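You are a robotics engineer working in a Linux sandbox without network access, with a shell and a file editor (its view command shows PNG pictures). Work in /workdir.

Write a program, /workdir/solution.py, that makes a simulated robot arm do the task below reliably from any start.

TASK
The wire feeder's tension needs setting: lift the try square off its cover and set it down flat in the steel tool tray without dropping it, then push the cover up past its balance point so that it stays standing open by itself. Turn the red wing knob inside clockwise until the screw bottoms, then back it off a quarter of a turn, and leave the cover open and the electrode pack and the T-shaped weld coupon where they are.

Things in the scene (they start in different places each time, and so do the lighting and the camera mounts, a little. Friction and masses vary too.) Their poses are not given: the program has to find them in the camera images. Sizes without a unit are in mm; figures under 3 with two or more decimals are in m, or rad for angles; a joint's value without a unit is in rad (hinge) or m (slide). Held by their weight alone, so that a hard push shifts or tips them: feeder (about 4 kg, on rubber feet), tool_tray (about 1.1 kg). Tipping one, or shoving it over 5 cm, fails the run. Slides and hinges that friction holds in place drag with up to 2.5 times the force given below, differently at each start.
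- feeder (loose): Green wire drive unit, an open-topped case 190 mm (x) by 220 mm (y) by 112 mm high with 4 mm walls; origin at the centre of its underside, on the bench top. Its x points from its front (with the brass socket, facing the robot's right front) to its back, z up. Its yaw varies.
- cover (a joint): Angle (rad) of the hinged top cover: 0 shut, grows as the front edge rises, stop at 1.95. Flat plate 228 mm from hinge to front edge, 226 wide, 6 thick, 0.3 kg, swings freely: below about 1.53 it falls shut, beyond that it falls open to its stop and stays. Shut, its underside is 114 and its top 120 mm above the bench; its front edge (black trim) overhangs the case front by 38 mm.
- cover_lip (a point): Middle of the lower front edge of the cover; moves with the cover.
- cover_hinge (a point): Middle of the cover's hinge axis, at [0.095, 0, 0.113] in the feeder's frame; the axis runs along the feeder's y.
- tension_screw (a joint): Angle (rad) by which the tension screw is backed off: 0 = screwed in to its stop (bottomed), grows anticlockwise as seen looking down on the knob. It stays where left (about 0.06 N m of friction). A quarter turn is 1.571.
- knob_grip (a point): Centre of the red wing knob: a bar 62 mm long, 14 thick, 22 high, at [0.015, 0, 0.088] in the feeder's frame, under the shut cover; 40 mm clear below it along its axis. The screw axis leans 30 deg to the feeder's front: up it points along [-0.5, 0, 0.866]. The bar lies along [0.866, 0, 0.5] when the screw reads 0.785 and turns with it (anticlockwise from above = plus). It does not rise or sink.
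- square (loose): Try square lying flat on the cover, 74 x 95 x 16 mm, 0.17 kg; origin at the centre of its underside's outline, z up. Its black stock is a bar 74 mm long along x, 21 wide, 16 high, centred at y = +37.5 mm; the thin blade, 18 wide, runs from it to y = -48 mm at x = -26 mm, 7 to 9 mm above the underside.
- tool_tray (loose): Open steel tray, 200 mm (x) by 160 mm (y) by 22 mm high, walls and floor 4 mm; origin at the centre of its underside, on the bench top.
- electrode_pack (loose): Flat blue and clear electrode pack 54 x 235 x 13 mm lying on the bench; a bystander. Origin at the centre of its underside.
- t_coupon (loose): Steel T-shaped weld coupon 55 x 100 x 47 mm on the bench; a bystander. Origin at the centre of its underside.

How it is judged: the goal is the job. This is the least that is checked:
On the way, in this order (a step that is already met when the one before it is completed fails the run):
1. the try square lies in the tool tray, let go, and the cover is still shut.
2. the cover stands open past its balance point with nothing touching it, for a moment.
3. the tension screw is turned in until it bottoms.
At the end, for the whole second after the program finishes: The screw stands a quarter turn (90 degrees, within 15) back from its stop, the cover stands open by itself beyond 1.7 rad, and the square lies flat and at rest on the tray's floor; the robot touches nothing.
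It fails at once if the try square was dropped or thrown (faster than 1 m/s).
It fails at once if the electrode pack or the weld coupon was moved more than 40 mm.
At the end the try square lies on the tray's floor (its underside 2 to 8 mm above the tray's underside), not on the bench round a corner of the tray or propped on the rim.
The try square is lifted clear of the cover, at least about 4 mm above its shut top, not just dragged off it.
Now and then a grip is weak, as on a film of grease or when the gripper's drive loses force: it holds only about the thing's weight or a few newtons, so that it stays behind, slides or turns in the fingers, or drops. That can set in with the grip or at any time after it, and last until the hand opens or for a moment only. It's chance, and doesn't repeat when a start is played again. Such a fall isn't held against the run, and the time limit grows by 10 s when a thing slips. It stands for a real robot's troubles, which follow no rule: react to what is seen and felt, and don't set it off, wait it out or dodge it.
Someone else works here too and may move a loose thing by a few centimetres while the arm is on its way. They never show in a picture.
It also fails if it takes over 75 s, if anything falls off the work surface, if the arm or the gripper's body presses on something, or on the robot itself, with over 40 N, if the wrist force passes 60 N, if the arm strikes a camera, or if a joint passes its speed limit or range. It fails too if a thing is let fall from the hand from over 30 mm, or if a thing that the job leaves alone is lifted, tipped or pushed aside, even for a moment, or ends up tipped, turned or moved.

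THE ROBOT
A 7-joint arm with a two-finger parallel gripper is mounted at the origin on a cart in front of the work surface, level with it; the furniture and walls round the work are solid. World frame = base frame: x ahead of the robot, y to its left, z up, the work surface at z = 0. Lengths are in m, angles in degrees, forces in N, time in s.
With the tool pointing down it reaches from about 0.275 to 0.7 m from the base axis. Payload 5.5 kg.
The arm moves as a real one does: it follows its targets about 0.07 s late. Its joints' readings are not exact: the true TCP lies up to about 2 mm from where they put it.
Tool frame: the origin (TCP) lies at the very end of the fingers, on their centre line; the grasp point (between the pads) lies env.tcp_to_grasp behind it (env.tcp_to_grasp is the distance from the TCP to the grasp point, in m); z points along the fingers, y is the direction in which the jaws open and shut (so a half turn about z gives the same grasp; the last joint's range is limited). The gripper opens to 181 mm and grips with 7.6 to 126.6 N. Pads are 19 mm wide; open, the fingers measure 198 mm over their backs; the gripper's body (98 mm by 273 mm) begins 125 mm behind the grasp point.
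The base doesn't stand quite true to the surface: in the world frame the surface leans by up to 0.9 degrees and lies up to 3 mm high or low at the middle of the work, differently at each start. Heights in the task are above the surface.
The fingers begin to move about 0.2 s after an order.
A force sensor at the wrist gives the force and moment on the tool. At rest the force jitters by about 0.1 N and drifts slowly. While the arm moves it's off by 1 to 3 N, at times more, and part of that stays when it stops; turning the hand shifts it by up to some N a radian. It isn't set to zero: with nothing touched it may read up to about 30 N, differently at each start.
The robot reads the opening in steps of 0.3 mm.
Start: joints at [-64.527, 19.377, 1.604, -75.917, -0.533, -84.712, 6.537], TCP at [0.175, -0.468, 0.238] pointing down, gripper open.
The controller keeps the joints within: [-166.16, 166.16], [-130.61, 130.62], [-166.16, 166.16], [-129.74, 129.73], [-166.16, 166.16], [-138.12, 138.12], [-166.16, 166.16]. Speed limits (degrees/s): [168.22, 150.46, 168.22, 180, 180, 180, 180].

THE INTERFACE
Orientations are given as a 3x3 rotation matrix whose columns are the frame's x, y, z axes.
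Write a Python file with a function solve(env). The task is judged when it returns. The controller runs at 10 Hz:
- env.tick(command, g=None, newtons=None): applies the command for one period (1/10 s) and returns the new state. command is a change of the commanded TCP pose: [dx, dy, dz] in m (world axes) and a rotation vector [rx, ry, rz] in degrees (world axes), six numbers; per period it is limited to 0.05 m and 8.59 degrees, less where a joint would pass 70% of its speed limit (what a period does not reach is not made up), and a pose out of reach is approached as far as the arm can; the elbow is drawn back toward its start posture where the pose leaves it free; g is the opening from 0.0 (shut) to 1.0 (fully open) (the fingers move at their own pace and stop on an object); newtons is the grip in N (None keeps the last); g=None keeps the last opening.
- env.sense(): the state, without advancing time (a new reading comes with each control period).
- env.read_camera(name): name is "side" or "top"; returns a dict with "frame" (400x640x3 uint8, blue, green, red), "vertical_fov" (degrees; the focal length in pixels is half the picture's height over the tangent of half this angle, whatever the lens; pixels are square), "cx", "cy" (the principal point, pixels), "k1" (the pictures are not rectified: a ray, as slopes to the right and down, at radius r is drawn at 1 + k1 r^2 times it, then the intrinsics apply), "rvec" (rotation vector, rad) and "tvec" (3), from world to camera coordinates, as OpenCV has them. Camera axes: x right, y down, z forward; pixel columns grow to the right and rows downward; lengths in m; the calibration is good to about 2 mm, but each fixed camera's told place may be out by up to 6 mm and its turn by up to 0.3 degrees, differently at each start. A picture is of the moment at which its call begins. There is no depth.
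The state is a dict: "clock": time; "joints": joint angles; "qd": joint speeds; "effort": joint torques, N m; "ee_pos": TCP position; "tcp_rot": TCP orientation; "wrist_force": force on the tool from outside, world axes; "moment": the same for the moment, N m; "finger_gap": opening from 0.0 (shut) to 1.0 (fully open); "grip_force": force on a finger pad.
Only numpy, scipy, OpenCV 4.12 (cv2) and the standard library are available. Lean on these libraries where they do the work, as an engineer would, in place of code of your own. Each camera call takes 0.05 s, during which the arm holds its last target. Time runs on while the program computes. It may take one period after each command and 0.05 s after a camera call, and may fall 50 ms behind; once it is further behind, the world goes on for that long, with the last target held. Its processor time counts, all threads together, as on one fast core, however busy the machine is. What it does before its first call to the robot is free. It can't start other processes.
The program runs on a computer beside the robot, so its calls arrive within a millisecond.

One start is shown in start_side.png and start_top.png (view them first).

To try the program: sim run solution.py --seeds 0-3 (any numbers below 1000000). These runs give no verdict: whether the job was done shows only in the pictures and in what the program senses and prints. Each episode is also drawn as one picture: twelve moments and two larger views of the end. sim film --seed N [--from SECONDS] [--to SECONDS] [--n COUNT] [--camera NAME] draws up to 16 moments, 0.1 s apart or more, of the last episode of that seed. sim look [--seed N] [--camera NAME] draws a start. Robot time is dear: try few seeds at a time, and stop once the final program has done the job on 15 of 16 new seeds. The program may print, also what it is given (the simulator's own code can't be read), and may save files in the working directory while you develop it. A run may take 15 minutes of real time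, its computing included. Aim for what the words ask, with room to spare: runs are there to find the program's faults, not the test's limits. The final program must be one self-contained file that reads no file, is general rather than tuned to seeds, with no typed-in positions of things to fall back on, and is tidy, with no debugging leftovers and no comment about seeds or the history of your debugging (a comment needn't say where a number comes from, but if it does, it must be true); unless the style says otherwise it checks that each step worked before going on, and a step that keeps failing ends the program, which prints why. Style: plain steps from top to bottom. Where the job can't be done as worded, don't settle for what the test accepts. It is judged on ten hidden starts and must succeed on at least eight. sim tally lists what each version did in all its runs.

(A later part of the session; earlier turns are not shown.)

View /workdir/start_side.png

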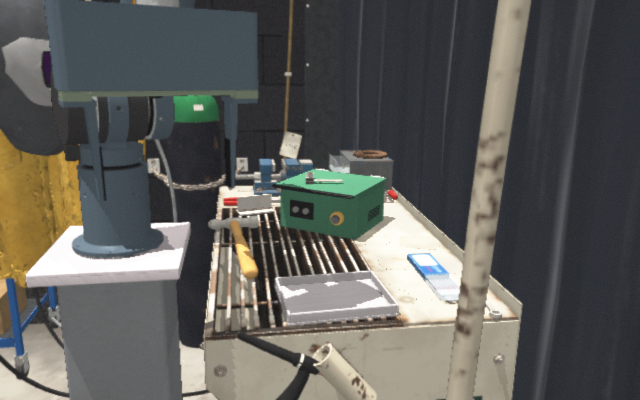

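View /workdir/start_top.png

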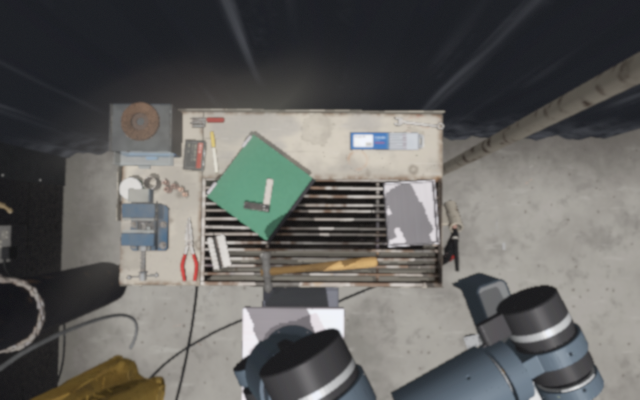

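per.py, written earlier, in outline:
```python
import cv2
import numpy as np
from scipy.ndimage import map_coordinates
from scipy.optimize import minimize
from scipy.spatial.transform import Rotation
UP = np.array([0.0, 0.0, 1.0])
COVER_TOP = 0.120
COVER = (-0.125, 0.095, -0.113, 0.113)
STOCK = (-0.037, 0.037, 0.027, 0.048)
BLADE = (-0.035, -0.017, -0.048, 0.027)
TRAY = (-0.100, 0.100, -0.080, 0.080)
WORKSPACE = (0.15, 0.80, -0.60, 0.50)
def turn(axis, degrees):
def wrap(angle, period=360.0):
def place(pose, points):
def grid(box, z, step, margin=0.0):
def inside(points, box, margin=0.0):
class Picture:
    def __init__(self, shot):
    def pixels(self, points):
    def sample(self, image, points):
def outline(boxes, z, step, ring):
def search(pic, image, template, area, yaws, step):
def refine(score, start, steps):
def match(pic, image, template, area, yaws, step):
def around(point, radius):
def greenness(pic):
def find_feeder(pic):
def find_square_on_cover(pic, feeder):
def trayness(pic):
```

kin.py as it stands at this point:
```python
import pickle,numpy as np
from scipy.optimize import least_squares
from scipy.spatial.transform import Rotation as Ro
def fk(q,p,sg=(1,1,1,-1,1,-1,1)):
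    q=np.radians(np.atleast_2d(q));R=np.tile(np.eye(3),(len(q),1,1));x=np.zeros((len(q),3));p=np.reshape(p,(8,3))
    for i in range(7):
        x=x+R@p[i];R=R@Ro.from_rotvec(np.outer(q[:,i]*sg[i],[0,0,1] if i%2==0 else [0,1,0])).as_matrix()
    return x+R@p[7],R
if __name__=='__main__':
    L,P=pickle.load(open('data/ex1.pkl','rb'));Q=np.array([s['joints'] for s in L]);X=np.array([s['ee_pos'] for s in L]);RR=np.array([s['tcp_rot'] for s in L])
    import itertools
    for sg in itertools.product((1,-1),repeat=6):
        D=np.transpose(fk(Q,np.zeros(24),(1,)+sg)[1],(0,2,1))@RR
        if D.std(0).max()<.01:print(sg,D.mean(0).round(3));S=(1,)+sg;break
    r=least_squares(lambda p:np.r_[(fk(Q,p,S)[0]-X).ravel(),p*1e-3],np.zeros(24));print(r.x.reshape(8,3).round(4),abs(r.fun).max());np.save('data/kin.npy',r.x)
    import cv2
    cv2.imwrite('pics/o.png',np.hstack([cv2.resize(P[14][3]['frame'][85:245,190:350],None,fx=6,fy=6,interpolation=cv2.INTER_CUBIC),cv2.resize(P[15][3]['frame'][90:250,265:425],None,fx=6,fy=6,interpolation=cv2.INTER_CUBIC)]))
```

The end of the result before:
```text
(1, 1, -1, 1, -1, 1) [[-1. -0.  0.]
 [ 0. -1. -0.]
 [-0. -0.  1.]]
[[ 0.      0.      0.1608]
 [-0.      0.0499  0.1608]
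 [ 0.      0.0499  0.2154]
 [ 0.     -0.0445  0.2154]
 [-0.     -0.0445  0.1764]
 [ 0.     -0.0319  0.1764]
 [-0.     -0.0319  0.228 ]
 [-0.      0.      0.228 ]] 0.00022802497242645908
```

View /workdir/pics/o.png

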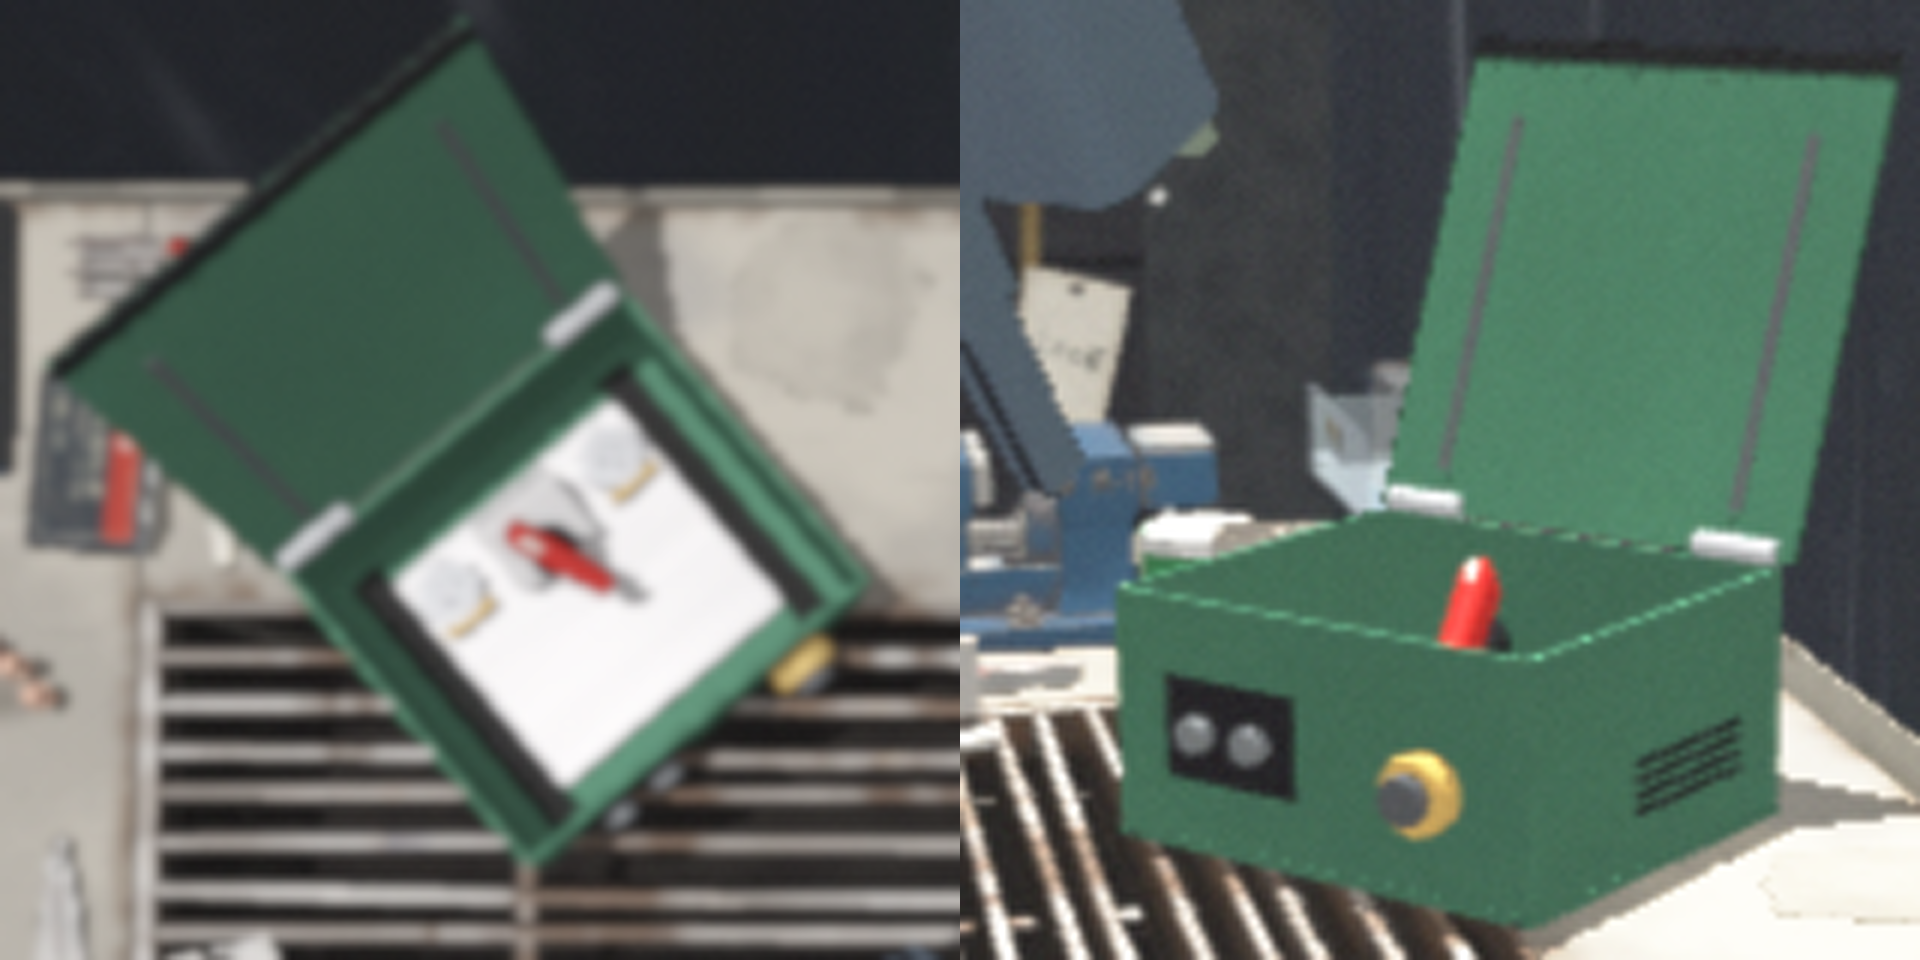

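```bash
cd /workdir; cat >> per.py <<'E'

KNOB = np.array([0.015, 0.0, 0.088])
def screw_frame(feeder):
    """Columns: the bar's direction at 45 degrees of screw, the feeder's y, up the screw."""
    return turn(UP, feeder[2]) @ turn([0, 1, 0], -30)

def find_knob(pic, feeder):
    frame, centre = screw_frame(feeder), place(feeder, KNOB)
    cells = grid((-.07,.07,-.07,.07), 0, .002).reshape(-1,3)
    red = pic.sample(pic.red, centre + cells @ frame.T)
    w = np.clip(red / red.max() - 0.25, 0, 0.25)
    mean = np.average(cells, 0, w)
    ev, vec = np.linalg.eigh(np.cov(cells[:, :2].T, aweights=w))
    return mean, np.degrees(np.arctan2(vec[1,1],vec[0,1])), np.sqrt(12*ev), red.max()
E
cat > t2.py <<'E'
from per import *
from kin import *
np.set_printoptions(suppress=True,precision=4)
p=np.load('data/kin.npy');D=np.diag([-1,-1,1.])
def down(h): return turn(UP,h)@np.diag([1.,-1,-1])
def ik(x,R):
    def r(q):
        a,b=fk(q,p);return np.r_[(a[0]-x)*100,Ro.from_matrix(b[0]@D@R.T).as_rotvec()*30,q[2]*.01]
    return least_squares(r,[-30,20,0,-100,30,-60,-90]).x
for f in [(.51,.02,35),(.51,.02,70),(.53,.045,40),(.53,.045,68),(.59,.15,40),(.59,.15,70),(.52,.15,40)]:
    yf=place((0,0,f[2]),[0,1,0]);print(f)
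    for tilt in(35,45):
        R=turn(yf,-tilt)@down(f[2]);print('  ',tilt,ik(place(f,[-.16,0,.08]),R).round(),ik(place(f,[.13,0,.32]),R).round())
    R=turn(yf,-30)@down(f[2]);print('   knob',ik(place(f,KNOB),R).round(),ik(place(f,[-.2,0,.17]),R).round())
L,P=pickle.load(open('data/ex1.pkl','rb'))
f=find_feeder(Picture(P[0][3]))[0]
for k in(12,14):print(find_knob(Picture(P[k][3]),f))
E
python3 t2.py
```

```text
(0.51, 0.02, 35)
   35 [ -47.   10.   -0. -128.   49.  -49. -117.] [ -1.   7.  -0. -88.  24. -58. -44.]
   45 [ -61.   19.   -0. -129.   58.  -56. -140.] [ -8.   3.   0. -98.  39. -50. -61.]
   knob [ -11.   14.   -0. -116.   39.  -35.  -75.] [ -46.   -4.    0. -120.   34.  -63.  -96.]
(0.51, 0.02, 70)
   35 [ -41.   35.    0.  -88.   34.  -74. -126.] [ -8.  17.   0. -74.  34. -82. -80.]
   45 [ -47.   42.   -0.  -83.   39.  -82. -133.] [-16.  17.  -0. -80.  45. -82. -92.]
   knob [ -17.   27.    0.  -96.   35.  -61. -106.] [ -41.   28.   -0.  -81.   28.  -84. -117.]
(0.53, 0.045, 40)
   35 [ -42.   13.    0. -123.   48.  -49. -116.] [  1.  10.  -0. -84.  25. -60. -47.]
   45 [ -55.   21.   -0. -125.   58.  -57. -137.] [ -6.   7.  -0. -94.  40. -52. -64.]
   knob [  -8.   17.    0. -112.   38.  -37.  -76.] [ -41.    0.   -0. -116.   34.  -63.  -96.]
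(0.53, 0.045, 68)
   35 [ -38.   33.   -0.  -91.   36.  -71. -123.] [ -4.  18.  -0. -72.  34. -80. -75.]
   45 [ -45.   40.   -0.  -87.   42.  -78. -132.] [-12.  18.   0. -79.  45. -78. -88.]
   knob [ -14.   27.    0.  -96.   36.  -58. -101.] [ -39.   26.   -0.  -84.   29.  -81. -114.]
(0.59, 0.15, 40)
   35 [ -19.   11.   -0. -125.   54.  -37. -102.] [ 13.  19.  -0. -74.  18. -57. -32.]
   45 [ -34.   18.   -0. -129.   72.  -46. -133.] [  9.  14.   0. -87.  32. -43. -47.]
   knob [   8.   22.    0. -105.   31.  -31.  -56.] [ -17.   -2.   -0. -118.   33.  -51.  -75.]
(0.59, 0.15, 70)
   35 [ -25.   33.    0.  -90.   39.  -65. -114.] [  7.  26.  -0. -61.  31. -77. -65.]
   45 [ -32.   39.   -0.  -89.   47.  -71. -125.] [  0.  24.   0. -70.  44. -72. -78.]
   knob [ -1.  32.  -0. -87.  35. -56. -90.] [ -25.   25.   -0.  -83.   31.  -76. -104.]
(0.52, 0.15, 40)
   35 [ -25.    4.    0. -134.   55.  -40. -108.] [ 16.  10.   0. -86.  17. -53. -31.]
   45 [ -44.   14.    0. -138.   69.  -49. -140.] [ 11.   4.   0. -98.  32. -41. -47.]
   knob [   9.   15.   -0. -116.   34.  -28.  -58.] [ -22.  -11.   -0. -126.   33.  -55.  -79.]
(array([-0.0013, -0.0013,  0.    ]), np.float64(-161.89468197632522), array([0.0147, 0.0576]), np.float32(132.21591))
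(array([-0.0013, -0.0014,  0.    ]), np.float64(-161.90170388379713), array([0.0147, 0.0576]), np.float32(132.58438))
```

```bash
cd /workdir; cat > ex2.py <<'E'
def run(env):
    a=Arm(env);pic=a.look();f,_=find_feeder(pic);sq,_=find_square_on_cover(pic,f);tr,_=find_tray(pic);print(f,sq,tr)
    g=place(sq,[.006,.0375,.12]);h=wrap(sq[2],180)
    a.tag='to';a.step(gap=.06,n=40);a.move(g+UP*.06,down(h),v=.4);a.look();a.look('side')
    a.tag='dn';a.move(g+UP*.008,v=.1);print(a.touch(-UP,.02,v=.006,th=3),a.state['ee_pos'])
    a.move(a.state['ee_pos']+UP*.003,sync=False);a.tag='close';a.step(gap=0);a.wait(5);print(a.state['finger_gap']*181)
    a.tag='lift';a.move(a.pos+UP*.025)
    d=wrap(tr[2]+90-sq[2],180);p=place((tr[0],tr[1],sq[2]+d),[.006,.0375,0])
    a.tag='carry';a.move(p+UP*a.pos[2],down(h+d));a.move(p+UP*.018);a.tag='put';print(a.touch(-UP,.03,v=.006,th=3),a.state['ee_pos'])
    a.tag='open';a.step(gap=.045);a.wait(4);a.move(a.pos+UP*.13);a.step(gap=0)
    hd=max(f[2],55);R=turn(UP,hd)@turn([0,1,0],-42)@down(0)
    a.tag='pre';a.move(place(f,[-.175,0,.085]),R);a.look();a.look('side')
    a.tag='in';a.move(place(f,[-.115,0,.072]),R,v=.08,guard=8)
    a.tag='arc'
    for th in np.r_[np.arange(-10,100,3.)]:
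        r=np.interp(th,[-10,0,4,20],[.213,.209,.208,.195])
        t=np.radians(th);a.step(place(f,[.095-r*np.cos(t),0,.113+r*np.sin(t)]))
    F=screw_frame(f);ax=F[:,2]
    hand=lambda phi:F@down(phi)
    a.tag='back';a.move(place(f,[-.19,0,.2]),hand(0));pic=a.look();a.look('side')
    m,phi,sz,_=find_knob(pic,f);phi=wrap(phi,180);print(m,phi,sz)
    K=place(f,KNOB)+F@m-ax*.009
    q7=a.state['joints'][6]
    a.tag='over';a.step(gap=.11,n=7.6);a.move(K+ax*.06,hand(phi-90),w=65);a.look();a.look('side')
    for ph,w in((phi-90,.062),(phi,.014)):
        if w<.03:
            a.step(gap=.11);a.wait(3);a.tag='rot';a.move(K,hand(ph),w=65);a.step(gap=.05);a.wait(4)
        else: a.move(K,v=.1,guard=10)
        for it in range(2):
            a.tag='feel';f0=a.state['wrist_force'];y=a.rot[:,1]
            for gp in np.arange(w+.03,w-.012,-.006):a.step(gap=gp)
            a.wait(5);df=(a.state['wrist_force']-f0)@y;gap=a.state['finger_gap']*.181
            print(w,gap,df,a.state['grip_force'],(a.state['ee_pos']-K)@y)
            a.step(gap=w+.03);a.wait(3)
            K=K+y*((a.state['ee_pos']-K)@y+np.sign(df)*max(gap-w,0)/2*(abs(df)>2));a.tag='ctr';a.move(K)
    a.tag='grip';a.step(gap=0,n=15);a.wait(6);a.tag='turn';m0=a.state['moment']@ax;f0=a.state['wrist_force']
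    while a.state['joints'][6]<150:
        phi-=4;a.step(rot=hand(phi))
        if a.state['moment']@ax-m0>.4 or a.state['finger_gap']*.181>.020 or np.linalg.norm(a.state['wrist_force']-f0)>40:break
    print(phi);a.wait(3);a.tag='backoff';a.move(K,hand(phi+90));a.step(gap=.04);a.wait(4);a.move(K+ax*.07);a.move(place(f,[-.19,0,.2]));print(find_knob(a.look(),f))
def solve(env):
    try: run(env)
    finally: pickle.dump((LOG,PICS),open('/workdir/data/ex.pkl','wb'))
E
cat per.py arm0.py ex2.py > ex.py; time sim run ex.py --seeds 1; cp data/ex.pkl data/ex2.pkl
cat > lk.py <<'E'
import pickle,sys,numpy as np
from scipy.spatial.transform import Rotation as Ro
np.set_printoptions(suppress=True,linewidth=200)
L,P=pickle.load(open(sys.argv[1],'rb'));L=[s for s in L if float(sys.argv[2])<=s['clock']<=float(sys.argv[3])];f0=L[0]['wrist_force'];m0=L[0]['moment']
for s in L:
    R=s['cr']
    print(f"{s['clock']:.2f} {s.get('tag',''):6} q7 {s['joints'][6]:.1f}",((s['ee_pos']-s['cp'])@R*1e3).round(1),((s['wrist_force']-f0)@R).round(1),((s['moment']-m0)@R).round(2),round(s['finger_gap']*181,1),round(s['grip_force'],1))
E
```

```text
seed 1: ran (48.33 s, 0.53 s of it while the program computed)
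  peaks (forces smoothed over 0.04 s; joint_speed as a share of its limit): {'wrist_N': 19.25, 'joint_speed': 0.42}
  printed:
    [ 0.55189829  0.1231506  67.23770303] [ 0.551452    0.09290259 61.18851549] [ 0.46534753 -0.35973156 -3.63042029]
    to 4.2 err [ 1.1 -2.5  1.1] [-0.2 -0.2  0.1] [  2.  20.  23. -84.  -8. -77. -36.]
    dn 5.4 err [-2.5 -1.1 -1. ] [-0.   0.2  0. ] [  8.  24.  15. -87.  -6. -70. -38.]
    True [0.52157087 0.11590956 0.11981583]
    19.66438287989383
    lift 8.5 err [ 0.6 -0.2  1.3] [ 0.1 -0.1 -0. ] [ 14.  25.   6. -82.  -2. -73. -41.]
    carry 11.0 err [0.1 0.4 0.5] [ 0.1 -0.   0. ] [ -35.   29.    1.  -76.   -0.  -75. -120.]
    carry 12.0 err [ 0.2 -1.3 -0.2] [0.1 0.1 0. ] [ -34.   37.    0.  -87.   -0.  -57. -120.]
    True [ 0.42838884 -0.35158835  0.00941296]
    open 15.2 err [-1.2  0.9 -1.5] [ 0.2  0.1 -0. ] [ -35.   29.    2.  -78.   -1.  -73. -120.]
    pre 17.1 err [ 1.2 -1.1  1.7] [-0.  -0.1  0. ] [ -43.   31.    9.  -98.   40.  -67. -124.]
    in 18.6 err [0.4 1.  0.8] [ 0.1 -0.1  0.1] [ -37.   31.   10. -101.   43.  -61. -122.]
    back 24.2 err [-0.6 -1.8  0. ] [ 0.   0.  -0.2] [ -30.   19.    1.  -88.   30.  -78. -103.]
    [-0.00190536 -0.0003091   0.        ] -5.098362835685407 [0.01501577 0.057276  ]
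    over 26.8 err [-0.6 -0.6  0.6] [-0.1 -0.   0.1] [ -5.  24.  -3. -93.  35. -60.   3.]
    over 28.1 err [-0.5  2.2 -0.2] [0.1 0.  0.2] [ -5.  28.   2. -96.  36. -51.   3.]
    0.062 0.06199280026542801 12.814543941157499 7.544644195586443 0.002448864327987231
    ctr 30.2 err [ 0.6 -0.3  0.8] [-0.  -0.1 -0. ] [ -6.  27.   4. -97.  35. -51.   3.]
    0.062 0.06199280026542801 12.408546144500065 7.536320295184851 0.00180280955690261
    ctr 32.3 err [ 0.5 -0.2  0.7] [-0.  -0.1 -0. ] [ -7.  27.   4. -97.  35. -51.   4.]
    rot 34.9 err [-1.3 -2.3  0. ] [-0.2 -0.1 -0. ] [ -15.   24.   16. -101.   29.  -48.  -82.]
    0.014 0.013998374253483742 5.345136667943082 7.611967027187347 0.001702479426228468
    ctr 37.5 err [ 0.1 -0.3  0.5] [ 0.1 -0.  -0. ] [-10.  26.   9. -98.  33. -50. -85.]
    0.014 0.013998374253483742 5.30333250236522 7.613658383488655 0.0009671205645272016
    ctr 39.6 err [ 0.5 -0.4  0.7] [ 0.  -0.1 -0. ] [ -8.  26.   7. -98.  34. -50. -85.]
    -57.09836283568541
    backoff 44.5 err [-0.8  2.3  0.1] [0.3 0.3 0.1] [ -13.   25.   13. -100.   31.  -49. -121.]
    backoff 45.8 err [0.2 0.4 0.9] [ 0.2 -0.   0. ] [ -14.   20.    8.  -96.   31.  -59. -121.]
    backoff 47.0 err [ 0.1 -1.9  1.7] [-0.  -0.1 -0.2] [ -31.   18.    3.  -89.   30.  -78. -136.]
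    (array([0.00259452, 0.00483089, 0.        ]), np.float64(-149.91097725631715), array([0.01615861, 0.05602603]), np.float32(141.04768))
seed 1 drawn, picture: /workdir/pics/film_10_1.png
1 run

real	1m35.317s
user	0m0.045s
sys	0m0.014s
```

```bash
cd /workdir; python3 lk.py data/ex2.pkl 28 46
```

View /workdir/pics/film_10_1.png

```text
28.08 over   q7 2.6 [-1.4 -1.4  1.1] [0. 0. 0.] [0. 0. 0.] 110.0 0.0
28.18 feel   q7 2.6 [-1.9 -1.8  1.5] [-0.4  0.   0.2] [ 0.   -0.02  0.02] 110.0 0.0
28.28 feel   q7 2.7 [-1.7 -1.5  1.6] [-0.  -0.1  0.1] [ 0.06 -0.03  0.02] 110.0 0.0
28.38 feel   q7 2.8 [-1.2 -0.2  1.5] [0.1 0.7 0.1] [-0.01 -0.01  0.02] 97.3 0.0
28.48 feel   q7 2.8 [-0.7  0.2  0.9] [-0.1  0.3 -0.1] [-0.01 -0.02  0.01] 87.7 0.0
28.58 feel   q7 2.9 [-0.2  0.   0.2] [-0.2  0.4 -0.1] [ 0.01 -0.01  0.02] 81.0 0.0
28.68 feel   q7 3.0 [ 0.  -0.2 -0.3] [-0.4  0.2  0.2] [ 0.02 -0.02  0.01] 75.0 0.0
28.78 feel   q7 3.0 [ 0.1  0.  -0.4] [-0.2  4.   1.3] [-1.09 -0.    0.04] 69.0 2.0
28.88 feel   q7 3.0 [-0.1  2.2 -0.4] [ 1.9 14.5 12.6] [-3.63  0.55  0.03] 63.3 7.0
28.98 feel   q7 3.1 [-0.2  2.4 -0.2] [ 1.8 14.4  9.4] [-3.73  0.56  0.01] 62.3 7.5
29.08 feel   q7 3.1 [-0.2  2.4 -0.2] [ 1.  12.9  7.6] [-3.35  0.32  0.06] 62.0 7.5
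29.18 feel   q7 3.2 [-0.2  2.5 -0.1] [ 0.1 12.1  6.5] [-3.19  0.13  0.05] 62.0 7.6
29.28 feel   q7 3.2 [-0.2  2.4 -0.2] [ 0.6 12.8  9.7] [-3.36  0.24  0.05] 62.0 7.5
29.38 feel   q7 3.2 [-0.2  2.5 -0.2] [ 0.8 13.   9.5] [-3.41  0.28  0.07] 62.0 7.5
29.48 feel   q7 3.3 [-0.2  2.4 -0.1] [ 0.6 12.8  9.2] [-3.36  0.25  0.07] 62.0 7.5
29.58 feel   q7 3.3 [-0.4  1.2 -0.2] [-0.   0.3  0.6] [-0.03 -0.04  0.01] 75.7 0.0
29.68 feel   q7 3.3 [-0.4  0.2 -0.4] [-0.4 -0.1  0.5] [ 0.01 -0.05  0.  ] 89.7 0.0
29.78 ctr    q7 3.4 [ 0.  -0.3 -0.5] [-0.6  0.4  0.1] [ 0.01 -0.02  0.02] 91.7 0.0
29.88 ctr    q7 3.4 [ 0.3 -0.5 -0.5] [-0.4  0.4  0.2] [ 0.   -0.01 -0.  ] 92.0 0.0
29.98 ctr    q7 3.4 [ 0.5 -0.8 -0.6] [-0.4  0.1  0.3] [ 0.03 -0.02  0.03] 92.0 0.0
30.08 ctr    q7 3.4 [ 0.7 -0.5 -0.7] [-0.6  0.4 -0.1] [ 0.   -0.01  0.01] 92.0 0.0
30.18 ctr    q7 3.4 [ 0.6 -0.4 -0.7] [-0.9  0.3  0.1] [ 0.02 -0.02  0.02] 92.0 0.0
30.28 feel   q7 3.5 [ 0.1 -0.  -0.5] [-0.6  0.2  0.2] [ 0.   -0.04  0.02] 92.0 0.0
30.38 feel   q7 3.5 [ 0.1 -0.  -0.5] [-0.6 -0.   0.2] [ 0.01 -0.03  0.  ] 92.0 0.0
30.48 feel   q7 3.5 [ 0.1 -0.  -0.5] [-0.5 -0.   0.4] [ 0.   -0.02  0.01] 92.0 0.0
30.58 feel   q7 3.5 [ 0.2 -0.  -0.5] [-0.5 -0.1  0.3] [ 0.   -0.04  0.  ] 87.0 0.0
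30.68 feel   q7 3.5 [ 0.1 -0.1 -0.5] [-0.5 -0.1  0.5] [ 0.02 -0.02  0.01] 81.0 0.0
30.78 feel   q7 3.6 [ 0.1 -0.  -0.5] [-0.6 -0.1  0.4] [ 0.01 -0.03  0.01] 75.0 0.0
30.88 feel   q7 3.6 [ 0.2 -0.  -0.5] [-0.5 -0.1  0.3] [ 0.01 -0.02 -0.  ] 69.0 0.0
30.98 feel   q7 3.6 [ 0.1  1.6 -0.6] [ 1.9 12.3  8.3] [-3.14  0.49  0.02] 63.0 6.0
31.08 feel   q7 3.6 [ 0.1  2.  -0.5] [ 1.8 10.3  8.6] [-2.55  0.51  0.03] 62.0 7.5
31.18 feel   q7 3.6 [ 0.1  1.9 -0.5] [ 1.7 13.6  7.6] [-3.51  0.55  0.01] 62.3 7.5
31.28 feel   q7 3.6 [ 0.1  1.9 -0.5] [ 0.8 14.4  8.1] [-3.72  0.29  0.03] 62.3 7.5
31.38 feel   q7 3.7 [ 0.1  1.8 -0.4] [ 1.  12.7  8.6] [-3.21  0.31  0.02] 62.0 7.5
31.48 feel   q7 3.7 [ 0.   1.8 -0.4] [ 0.9 12.8  6.6] [-3.29  0.36  0.06] 62.0 7.5
31.58 feel   q7 3.7 [ 0.   1.8 -0.4] [ 0.4 12.9  6. ] [-3.28  0.2   0.06] 62.0 7.5
31.68 feel   q7 3.7 [ 0.2  0.8 -0.4] [-0.5  0.8  0.4] [-0.03 -0.01  0.01] 75.7 0.0
31.78 feel   q7 3.7 [ 0.1 -0.1 -0.6] [-0.6  0.2  0. ] [ 0.01 -0.02  0.01] 89.7 0.0
31.88 ctr    q7 3.7 [ 0.2 -0.3 -0.7] [-0.8  0.3  0. ] [ 0.01 -0.02  0.01] 91.7 0.0
31.98 ctr    q7 3.7 [ 0.3 -0.3 -0.7] [-0.8  0.2  0.3] [ 0.02 -0.03  0.02] 92.0 0.0
32.08 ctr    q7 3.8 [ 0.5 -0.3 -0.7] [-0.7  0.3  0.3] [ 0.   -0.02 -0.  ] 92.0 0.0
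32.18 ctr    q7 3.8 [ 0.5 -0.3 -0.7] [-0.8  0.3  0.2] [ 0.01 -0.03  0.  ] 92.0 0.0
32.28 ctr    q7 3.8 [ 0.5 -0.4 -0.6] [-0.7  0.3  0.2] [ 0.01 -0.02  0.01] 92.0 0.0
32.38 ctr    q7 3.8 [ 0.  -0.1 -0.4] [-0.8  0.2  0.4] [ 0.   -0.03  0.01] 92.0 0.0
32.48 ctr    q7 3.8 [-0.2 -0.  -0.3] [-0.9  0.1  0. ] [ 0.02 -0.01 -0.  ] 92.0 0.0
32.58 ctr    q7 3.8 [-0.2 -0.1 -0.3] [-0.9  0.1 -0. ] [ 0.01 -0.02  0.  ] 104.7 0.0
32.68 ctr    q7 3.8 [-0.2 -0.1 -0.2] [-0.8  0.2 -0. ] [ 0.02 -0.02  0.  ] 109.3 0.0
32.78 rot    q7 3.8 [ 0.3 -0.1 -0.5] [-0.8  0.  -0.1] [-0.01 -0.01  0.02] 110.0 0.0
32.88 rot    q7 2.8 [ 0.6 -0.2 -0.7] [-0.5 -0.5 -0.4] [ 0.02 -0.01  0.02] 110.0 0.0
32.98 rot    q7 0.8 [ 0.2  0.  -0.6] [-1.1 -0.5 -0.5] [-0.   -0.02  0.02] 110.0 0.0
33.08 rot    q7 -2.1 [ 0.2  0.  -0.5] [-0.8  0.  -0.4] [ 0.01 -0.02  0.02] 110.0 0.0
33.18 rot    q7 -5.9 [ 0.2  0.  -0.6] [-0.5 -1.3 -0.6] [ 0.01 -0.02  0.02] 110.0 0.0
33.28 rot    q7 -10.5 [ 0.2  0.1 -0.6] [ 0.5 -1.4 -0.6] [ 0.02 -0.01  0.01] 110.0 0.0
33.38 rot    q7 -15.7 [ 0.2  0.1 -0.6] [-1.3 -1.4  0.4] [ 0.01 -0.01  0.03] 110.0 0.0
33.48 rot    q7 -21.6 [ 0.2  0.1 -0.6] [-1.  -3.2  0.2] [ 0.04 -0.01  0.01] 110.0 0.0
33.58 rot    q7 -27.8 [ 0.3  0.1 -0.6] [-1.1 -4.4 -0. ] [ 0.03 -0.01 -0.  ] 110.0 0.0
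33.68 rot    q7 -34.3 [ 0.2  0.1 -0.6] [ 0.9 -5.5  0. ] [ 0.04 -0.01  0.01] 110.0 0.0
33.78 rot    q7 -41.0 [ 0.3  0.1 -0.7] [ 0.6 -4.9  0.3] [ 0.04  0.01 -0.01] 110.0 0.0
33.88 rot    q7 -47.5 [ 0.2  0.1 -0.7] [ 0.9 -5.5 -0.6] [ 0.05  0.01 -0.02] 110.0 0.0
33.98 rot    q7 -53.9 [ 0.3  0.1 -0.7] [ 1.2 -5.2  0.2] [ 0.04  0.02 -0.03] 110.0 0.0
34.08 rot    q7 -59.9 [ 0.3  0.1 -0.7] [ 1.7 -6.8  0.5] [ 0.04  0.   -0.04] 110.0 0.0
34.18 rot    q7 -65.3 [ 0.3  0.1 -0.7] [ 1.6 -7.1  0.3] [ 0.05  0.01 -0.03] 110.0 0.0
34.28 rot    q7 -70.2 [ 0.3  0.2 -0.7] [ 2.5 -7.5 -0.4] [ 0.04  0.02 -0.05] 110.0 0.0
34.38 rot    q7 -74.2 [ 0.3  0.2 -0.7] [ 2.4 -7.6  0.1] [ 0.05  0.02 -0.07] 110.0 0.0
34.48 rot    q7 -77.4 [ 0.3  0.1 -0.7] [ 3.7 -7.4 -0.1] [ 0.05  0.01 -0.08] 110.0 0.0
34.58 rot    q7 -79.7 [ 0.3  0.2 -0.7] [ 3.8 -7.8 -0.6] [ 0.06  0.02 -0.07] 110.0 0.0
34.68 rot    q7 -81.0 [ 0.4  0.1 -0.6] [ 4.1 -7.8 -0.1] [ 0.06  0.07 -0.08] 110.0 0.0
34.78 rot    q7 -81.5 [-1.1  0.2 -0.9] [ 2.9 -7.7 -0. ] [ 0.04 -0.03 -0.09] 110.0 0.0
34.88 rot    q7 -81.8 [-2.3 -0.1 -1.3] [ 2.9 -7.6  0.6] [ 0.09 -0.04 -0.06] 110.0 0.0
34.98 rot    q7 -82.0 [-1.4 -0.1 -1.7] [ 3.8 -7.7 -0.6] [ 0.05  0.03 -0.06] 110.0 0.0
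35.08 rot    q7 -82.1 [-0.3  0.3 -1.3] [ 3.9 -7.6 -0.1] [ 0.05  0.05 -0.07] 110.0 0.0
35.18 rot    q7 -82.3 [-0.2 -0.  -0.7] [ 3.8 -7.9 -0. ] [ 0.04  0.03 -0.09] 96.7 0.0
35.28 rot    q7 -82.5 [-0.2 -0.1 -0.4] [ 3.9 -7.9 -0. ] [ 0.05  0.02 -0.07] 75.7 0.0
35.38 rot    q7 -82.6 [-0.2  0.  -0.5] [ 4.  -8.  -0.1] [ 0.05  0.03 -0.08] 55.7 0.0
35.48 feel   q7 -82.7 [-0.1  0.1 -0.5] [ 3.9 -8.  -0.3] [ 0.06  0.04 -0.09] 50.7 0.0
35.58 feel   q7 -82.9 [-0.   0.1 -0.5] [ 3.8 -8.1 -0.2] [ 0.06  0.02 -0.07] 50.0 0.0
35.68 feel   q7 -83.0 [-0.   0.2 -0.5] [ 3.8 -8.1 -0.2] [ 0.05  0.02 -0.06] 45.0 0.0
35.78 feel   q7 -83.1 [-0.   0.1 -0.5] [ 3.8 -8.  -0.3] [ 0.06  0.03 -0.06] 39.0 0.0
35.88 feel   q7 -83.3 [-0.   0.2 -0.5] [ 3.9 -8.  -0.1] [ 0.05  0.02 -0.09] 33.0 0.0
35.98 feel   q7 -83.4 [ 0.   0.1 -0.5] [ 3.9 -8.2 -0.2] [ 0.06  0.01 -0.08] 27.0 0.0
36.08 feel   q7 -83.5 [-0.   1.1 -0.8] [ 2.9 -3.8  2.7] [-1.01 -0.27 -0.06] 21.0 2.0
36.18 feel   q7 -83.6 [-0.2  1.8 -0.9] [2.5 0.7 2.7] [-2.31 -0.33 -0.03] 15.3 4.5
36.28 feel   q7 -83.7 [-0.3  1.7 -0.9] [ 2.6 -2.9 -0.5] [-1.25 -0.31 -0.06] 14.0 7.6
36.38 feel   q7 -83.8 [-0.3  1.7 -0.9] [ 2.2 -2.7  1.2] [-1.3  -0.43 -0.05] 14.0 7.6
36.48 feel   q7 -83.9 [-0.3  1.7 -0.9] [ 2.3 -2.7  0.9] [-1.32 -0.41 -0.06] 14.0 7.6
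36.58 feel   q7 -84.0 [-0.3  1.7 -0.9] [ 2.3 -2.6  0.7] [-1.3  -0.4  -0.06] 14.0 7.6
36.68 feel   q7 -84.1 [-0.3  1.7 -0.9] [ 2.3 -2.8  0.7] [-1.29 -0.39 -0.05] 14.0 7.6
36.78 feel   q7 -84.1 [-0.3  1.7 -0.9] [ 2.3 -2.7  0.7] [-1.29 -0.4  -0.05] 14.0 7.6
36.88 feel   q7 -84.2 [-0.1  0.1 -0.6] [ 3.2 -8.4 -0.3] [ 0.08  0.03 -0.08] 27.7 0.0
36.98 feel   q7 -84.3 [ 0.1 -0.1 -0.4] [ 3.7 -8.  -0.4] [ 0.05  0.02 -0.09] 41.7 0.0
37.08 ctr    q7 -84.4 [ 0.1  0.  -0.4] [ 3.6 -8.  -0.5] [ 0.06  0.03 -0.07] 43.7 0.0
37.18 ctr    q7 -84.4 [ 0.   0.1 -0.5] [ 3.7 -8.  -0.2] [ 0.04  0.02 -0.07] 44.0 0.0
37.28 ctr    q7 -84.5 [ 0.   0.2 -0.5] [ 3.6 -8.  -0.3] [ 0.05  0.02 -0.08] 44.0 0.0
37.38 ctr    q7 -84.6 [ 0.   0.2 -0.5] [ 3.7 -7.9 -0.2] [ 0.04  0.02 -0.07] 44.0 0.0
37.48 ctr    q7 -84.6 [ 0.   0.2 -0.5] [ 3.6 -7.8 -0.2] [ 0.05  0.02 -0.07] 44.0 0.0
37.58 feel   q7 -84.7 [ 0.   0.1 -0.5] [ 3.7 -7.9 -0.3] [ 0.06  0.01 -0.06] 44.0 0.0
37.68 feel   q7 -84.7 [ 0.   0.2 -0.5] [ 3.6 -7.8 -0.2] [ 0.05  0.02 -0.08] 44.0 0.0
37.78 feel   q7 -84.8 [ 0.   0.2 -0.5] [ 3.7 -7.8 -0.3] [ 0.05  0.03 -0.08] 44.0 0.0
37.88 feel   q7 -84.8 [ 0.   0.1 -0.5] [ 3.7 -7.8 -0.3] [ 0.05  0.02 -0.08] 39.0 0.0
37.98 feel   q7 -84.9 [ 0.   0.2 -0.5] [ 3.6 -7.9 -0.2] [ 0.06  0.01 -0.08] 33.0 0.0
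38.08 feel   q7 -84.9 [ 0.   0.1 -0.5] [ 3.7 -7.9 -0.2] [ 0.05  0.03 -0.08] 27.0 0.0
38.18 feel   q7 -85.0 [ 0.   0.2 -0.5] [ 3.7 -7.8 -0.1] [ 0.05  0.   -0.07] 21.0 0.0
38.28 feel   q7 -85.0 [-0.1  0.7 -0.7] [ 3.2 -4.1  3.2] [-0.83 -0.14 -0.06] 15.0 1.8
38.38 feel   q7 -85.1 [-0.2  1.  -0.7] [ 3.4 -3.8 -1.8] [-0.8  -0.03 -0.06] 14.0 7.6
38.48 feel   q7 -85.1 [-0.2  0.9 -0.7] [ 3.  -3.6 -0.6] [-0.83 -0.16 -0.06] 14.0 7.6
38.58 feel   q7 -85.2 [-0.1  1.  -0.7] [ 1.8 -2.2  1. ] [-1.29 -0.45 -0.05] 14.0 7.6
38.68 feel   q7 -85.2 [-0.1  1.  -0.7] [ 2.2 -2.5  0.5] [-1.19 -0.36 -0.05] 14.0 7.6
38.78 feel   q7 -85.2 [-0.2  0.9 -0.7] [ 2.2 -2.4  0.4] [-1.22 -0.38 -0.06] 14.0 7.6
38.88 feel   q7 -85.3 [-0.1  0.9 -0.7] [ 2.2 -2.4  0.5] [-1.2  -0.39 -0.05] 14.0 7.6
38.98 feel   q7 -85.3 [ 0.1 -0.4 -0.4] [ 3.8 -7.8 -0.1] [ 0.07  0.02 -0.08] 27.7 0.0
39.08 feel   q7 -85.3 [ 0.1 -0.6 -0.3] [ 3.8 -7.7  0. ] [ 0.04  0.04 -0.07] 41.7 0.0
39.18 ctr    q7 -85.4 [-0.1 -0.5 -0.3] [ 4.1 -7.7 -0.1] [ 0.05  0.02 -0.07] 43.7 0.0
39.28 ctr    q7 -85.4 [-0.2 -0.2 -0.3] [ 3.9 -7.8 -0.1] [ 0.04  0.02 -0.08] 44.0 0.0
39.38 ctr    q7 -85.4 [-0.1 -0.1 -0.3] [ 4.  -7.7  0.1] [ 0.04  0.02 -0.07] 44.0 0.0
39.48 ctr    q7 -85.5 [-0.2 -0.1 -0.3] [ 3.7 -8.1  0.1] [ 0.09 -0.02 -0.07] 44.0 0.0
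39.58 ctr    q7 -85.5 [ 0.3  0.6 -0.6] [ 3.9 -7.5  0. ] [ 0.05  0.04 -0.07] 44.0 0.0
39.68 grip   q7 -85.5 [ 0.4  0.8 -0.8] [ 4.1 -7.3  0.1] [-0.    0.02 -0.08] 44.0 0.0
39.78 grip   q7 -85.5 [ 0.3  0.3 -0.8] [ 4.  -7.8  0.1] [ 0.05  0.01 -0.06] 44.0 0.0
39.88 grip   q7 -85.6 [ 0.   0.2 -0.6] [ 3.6 -7.9 -0. ] [ 0.05  0.03 -0.07] 30.7 0.0
39.98 grip   q7 -85.6 [-0.2  0.1 -0.5] [ -4.1 -20.9  -6.6] [ 3.14 -1.78 -0.16] 14.0 15.0
40.08 grip   q7 -85.6 [-0.3 -0.2 -0.5] [ 4.3 -4.1 -1.6] [-0.83  0.19 -0.1 ] 14.0 15.0
40.18 grip   q7 -85.6 [-0.2 -0.1 -0.6] [ 1.8 -6.5  3.4] [-0.18 -0.55 -0.09] 14.0 15.0
40.28 grip   q7 -85.6 [-0.2 -0.1 -0.6] [ 1.7 -6.1  4.3] [-0.28 -0.58 -0.08] 14.0 15.0
40.38 turn   q7 -84.2 [-0.1  0.  -0.5] [-2.7 -7.9 -0.8] [ 0.16 -1.81 -0.19] 14.0 15.0
40.48 turn   q7 -80.6 [-0.2  0.2 -0.5] [ 0.4 -8.7  1.1] [ 0.49 -0.66 -0.16] 14.0 15.0
40.58 turn   q7 -76.9 [-0.1  0.5 -0.5] [-0.1 -7.4 -2.1] [ 0.34 -0.66 -0.15] 14.0 15.0
40.68 turn   q7 -73.2 [-0.1  0.6 -0.5] [-1.3 -5.9 -1. ] [-0.09 -0.86 -0.14] 14.0 15.0
40.78 turn   q7 -69.5 [-0.   0.8 -0.5] [-0.2 -5.6  0.5] [-0.42 -0.85 -0.16] 14.0 15.0
40.88 turn   q7 -65.7 [ 0.   1.  -0.5] [-1.  -4.6  0.9] [-0.71 -0.79 -0.14] 14.0 15.0
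40.98 turn   q7 -62.0 [ 0.1  1.2 -0.5] [-0.9 -2.6  1.3] [-1.02 -0.76 -0.13] 14.0 15.0
41.08 turn   q7 -58.2 [ 0.2  1.3 -0.5] [-0.8 -1.   2.5] [-1.3  -0.69 -0.13] 14.0 15.0
41.18 turn   q7 -54.4 [ 0.3  1.5 -0.5] [-0.6  0.7  4.1] [-1.61 -0.59 -0.15] 14.0 15.0
41.28 turn   q7 -50.7 [ 0.4  1.7 -0.5] [0.1 1.3 4.4] [-1.84 -0.44 -0.13] 14.0 15.0
41.38 turn   q7 -46.9 [ 0.7  1.7 -0.6] [0.8 0.9 1.7] [-1.7   0.09 -0.37] 14.3 15.2
41.48 turn   q7 -43.1 [ 1.2  1.6 -0.7] [2.2 1.5 2.9] [-1.62  0.56 -0.46] 15.3 16.3
41.58 turn   q7 -39.3 [ 1.8  1.4 -0.7] [4.3 1.6 3.3] [-1.36  1.32 -0.49] 16.3 17.3
41.68 turn   q7 -37.2 [ 1.9  1.4 -0.7] [ 5.3 -3.2  2.7] [-0.2   1.59 -0.59] 17.0 18.9
41.78 turn   q7 -36.9 [ 1.9  1.4 -0.7] [ 1.1  0.1 -0.3] [-1.09  0.41 -0.5 ] 17.0 17.9
41.88 turn   q7 -36.8 [ 2.1  0.7 -0.3] [-2.   2.3 -0.1] [-1.57 -0.45 -0.47] 17.0 17.5
41.98 backoff q7 -36.7 [2.2 0.3 0.1] [-0.7  0.4 -9.8] [-1.23 -0.15 -0.45] 17.0 17.0
42.08 backoff q7 -37.1 [2.3 0.3 0.2] [ -4.3  -2.1 -14.7] [-0.45 -1.01 -0.37] 17.0 16.0
42.18 backoff q7 -38.4 [2.3 0.2 0.2] [-1.4  2.4 -6.3] [-1.76 -0.35 -0.17] 16.3 14.1
42.28 backoff q7 -40.3 [2.1 0.3 0.2] [-2.2  1.9 -6.7] [-1.68 -0.81 -0.08] 16.0 13.7
42.38 backoff q7 -42.9 [1.7 0.4 0.2] [-4.3  1.  -5.5] [-1.68 -1.3  -0.04] 15.0 14.0
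42.48 backoff q7 -46.1 [1.3 0.3 0.3] [-5.6  1.3 -3.9] [-1.57 -1.79 -0.01] 14.0 14.7
42.58 backoff q7 -49.9 [1.3 0.2 0.4] [-5.1 -2.4 -5.5] [-1.11 -1.72  0.08] 14.0 15.0
42.68 backoff q7 -54.1 [1.2 0.2 0.4] [-4.8 -3.1 -6.2] [-0.74 -1.8   0.09] 14.0 15.0
42.78 backoff q7 -58.8 [1.3 0.1 0.4] [-4.8 -4.  -6.9] [-0.3  -1.78  0.08] 14.0 15.0
42.88 backoff q7 -63.8 [ 1.3 -0.1  0.5] [-4.1 -6.8 -7.2] [ 0.17 -1.77  0.07] 14.0 15.0
42.98 backoff q7 -69.0 [ 1.4 -0.2  0.5] [-3.9 -8.2 -8.8] [ 0.64 -1.69  0.04] 14.0 15.0
43.08 backoff q7 -74.5 [ 1.4 -0.3  0.5] [ -3.1 -10.3  -9.7] [ 1.13 -1.55  0.03] 14.0 15.0
43.18 backoff q7 -79.9 [ 1.5 -0.4  0.5] [ -0.7 -12.9 -10.7] [ 1.56 -1.38  0.04] 14.0 15.0
43.28 backoff q7 -85.4 [ 1.5 -0.5  0.5] [  0.3 -14.1 -11.1] [ 1.92 -1.1   0.03] 14.0 15.0
43.38 backoff q7 -90.7 [ 1.7 -0.6  0.5] [  2.1 -15.5 -11.8] [ 2.2  -0.86  0.01] 14.0 15.0
43.48 backoff q7 -95.9 [ 1.8 -0.5  0.6] [  3.9 -15.7 -10.9] [ 2.37 -0.6   0.01] 14.0 15.0
43.58 backoff q7 -100.7 [ 2.  -0.5  0.6] [  5.  -16.5 -10.7] [ 2.5  -0.37 -0.01] 14.0 15.0
43.68 backoff q7 -105.1 [ 2.1 -0.5  0.7] [  5.3 -16.1 -10.6] [ 2.59 -0.16 -0.03] 14.0 15.0
43.78 backoff q7 -109.1 [ 2.2 -0.5  0.7] [  7.4 -16.4  -9.4] [ 2.65 -0.01 -0.03] 14.0 15.0
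43.88 backoff q7 -112.6 [ 2.2 -0.3  0.8] [  7.4 -16.4  -9.5] [ 2.68  0.12 -0.03] 14.0 15.0
43.98 backoff q7 -115.5 [ 2.3 -0.3  0.8] [  8.5 -16.5  -8.3] [ 2.7   0.2  -0.04] 14.0 15.0
44.08 backoff q7 -117.8 [ 2.3 -0.3  0.8] [  8.2 -16.5  -8.3] [ 2.73  0.25 -0.05] 14.0 15.0
44.18 backoff q7 -119.4 [ 2.3 -0.2  0.8] [  8.9 -16.7  -6.6] [ 2.82  0.33 -0.07] 14.0 15.0
44.28 backoff q7 -120.3 [ 2.3 -0.3  0.9] [  9.  -17.5  -5.3] [ 2.89  0.33 -0.07] 14.0 15.0
44.38 backoff q7 -120.6 [ 2.3 -0.3  0.8] [14.4 -8.6 -4.3] [ 0.43  1.72 -0.09] 14.0 15.0
44.48 backoff q7 -120.8 [ 2.2 -0.5  0.8] [13.1  2.4 -2.6] [-2.55  1.52 -0.08] 14.0 15.0
44.58 backoff q7 -120.9 [ 2.1 -0.8  0.7] [13.5  3.7 -2.8] [-2.93  1.7  -0.1 ] 14.0 15.0
44.68 backoff q7 -121.0 [ 2.1 -0.8  0.5] [11.9 -2.9  6.9] [-1.06  1.29 -0.09] 14.0 15.0
44.78 backoff q7 -121.2 [ 0.8 -0.9  0. ] [ 7.5 -7.6  0.4] [ 0.05  0.02 -0.16] 27.3 0.0
44.88 backoff q7 -121.3 [ 0.1  0.1 -0.8] [ 7.4 -7.5 -0.4] [ 0.04  0.05 -0.15] 38.3 0.0
44.98 backoff q7 -121.5 [-0.4  0.8 -0.9] [ 7.6 -7.7 -0.1] [ 0.06  0.06 -0.16] 39.7 0.0
45.08 backoff q7 -121.6 [ 0.1 -0.6  3.2] [ 8.5 -8.5  0.6] [ 0.07  0.08 -0.16] 40.0 0.0
45.18 backoff q7 -121.6 [ 1.2 -3.6 11.6] [ 8.6 -8.1  2. ] [ 0.1   0.04 -0.16] 40.0 0.0
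45.28 backoff q7 -121.6 [ 3.5 -3.4 15.3] [ 9.2 -7.   1.9] [ 0.06  0.04 -0.16] 40.0 0.0
45.38 backoff q7 -121.5 [ 4.5 -1.  13.7] [ 8.1 -7.7 -0.7] [ 0.02  0.03 -0.17] 40.0 0.0
45.48 backoff q7 -121.4 [4.1 0.6 9. ] [ 8.  -7.5 -1.5] [ 0.02  0.01 -0.16] 40.0 0.0
45.58 backoff q7 -121.3 [3.1 1.5 2.9] [ 7.  -7.2 -1.7] [-0.01  0.04 -0.16] 40.0 0.0
45.68 backoff q7 -121.3 [ 1.9  0.9 -0. ] [ 7.5 -8.   0.2] [ 0.08  0.02 -0.16] 40.0 0.0
45.78 backoff q7 -121.3 [ 0.7  0.5 -0.6] [ 7.6 -7.5  0.1] [ 0.05  0.03 -0.16] 40.0 0.0
45.88 backoff q7 -121.3 [2.2 0.7 1.8] [ 8.2 -7.9  0.3] [ 0.03  0.09 -0.15] 40.0 0.0
45.98 backoff q7 -122.1 [6.1 1.3 7.7] [ 7.9 -6.9  0.9] [ 0.02  0.16 -0.16] 40.0 0.0
```

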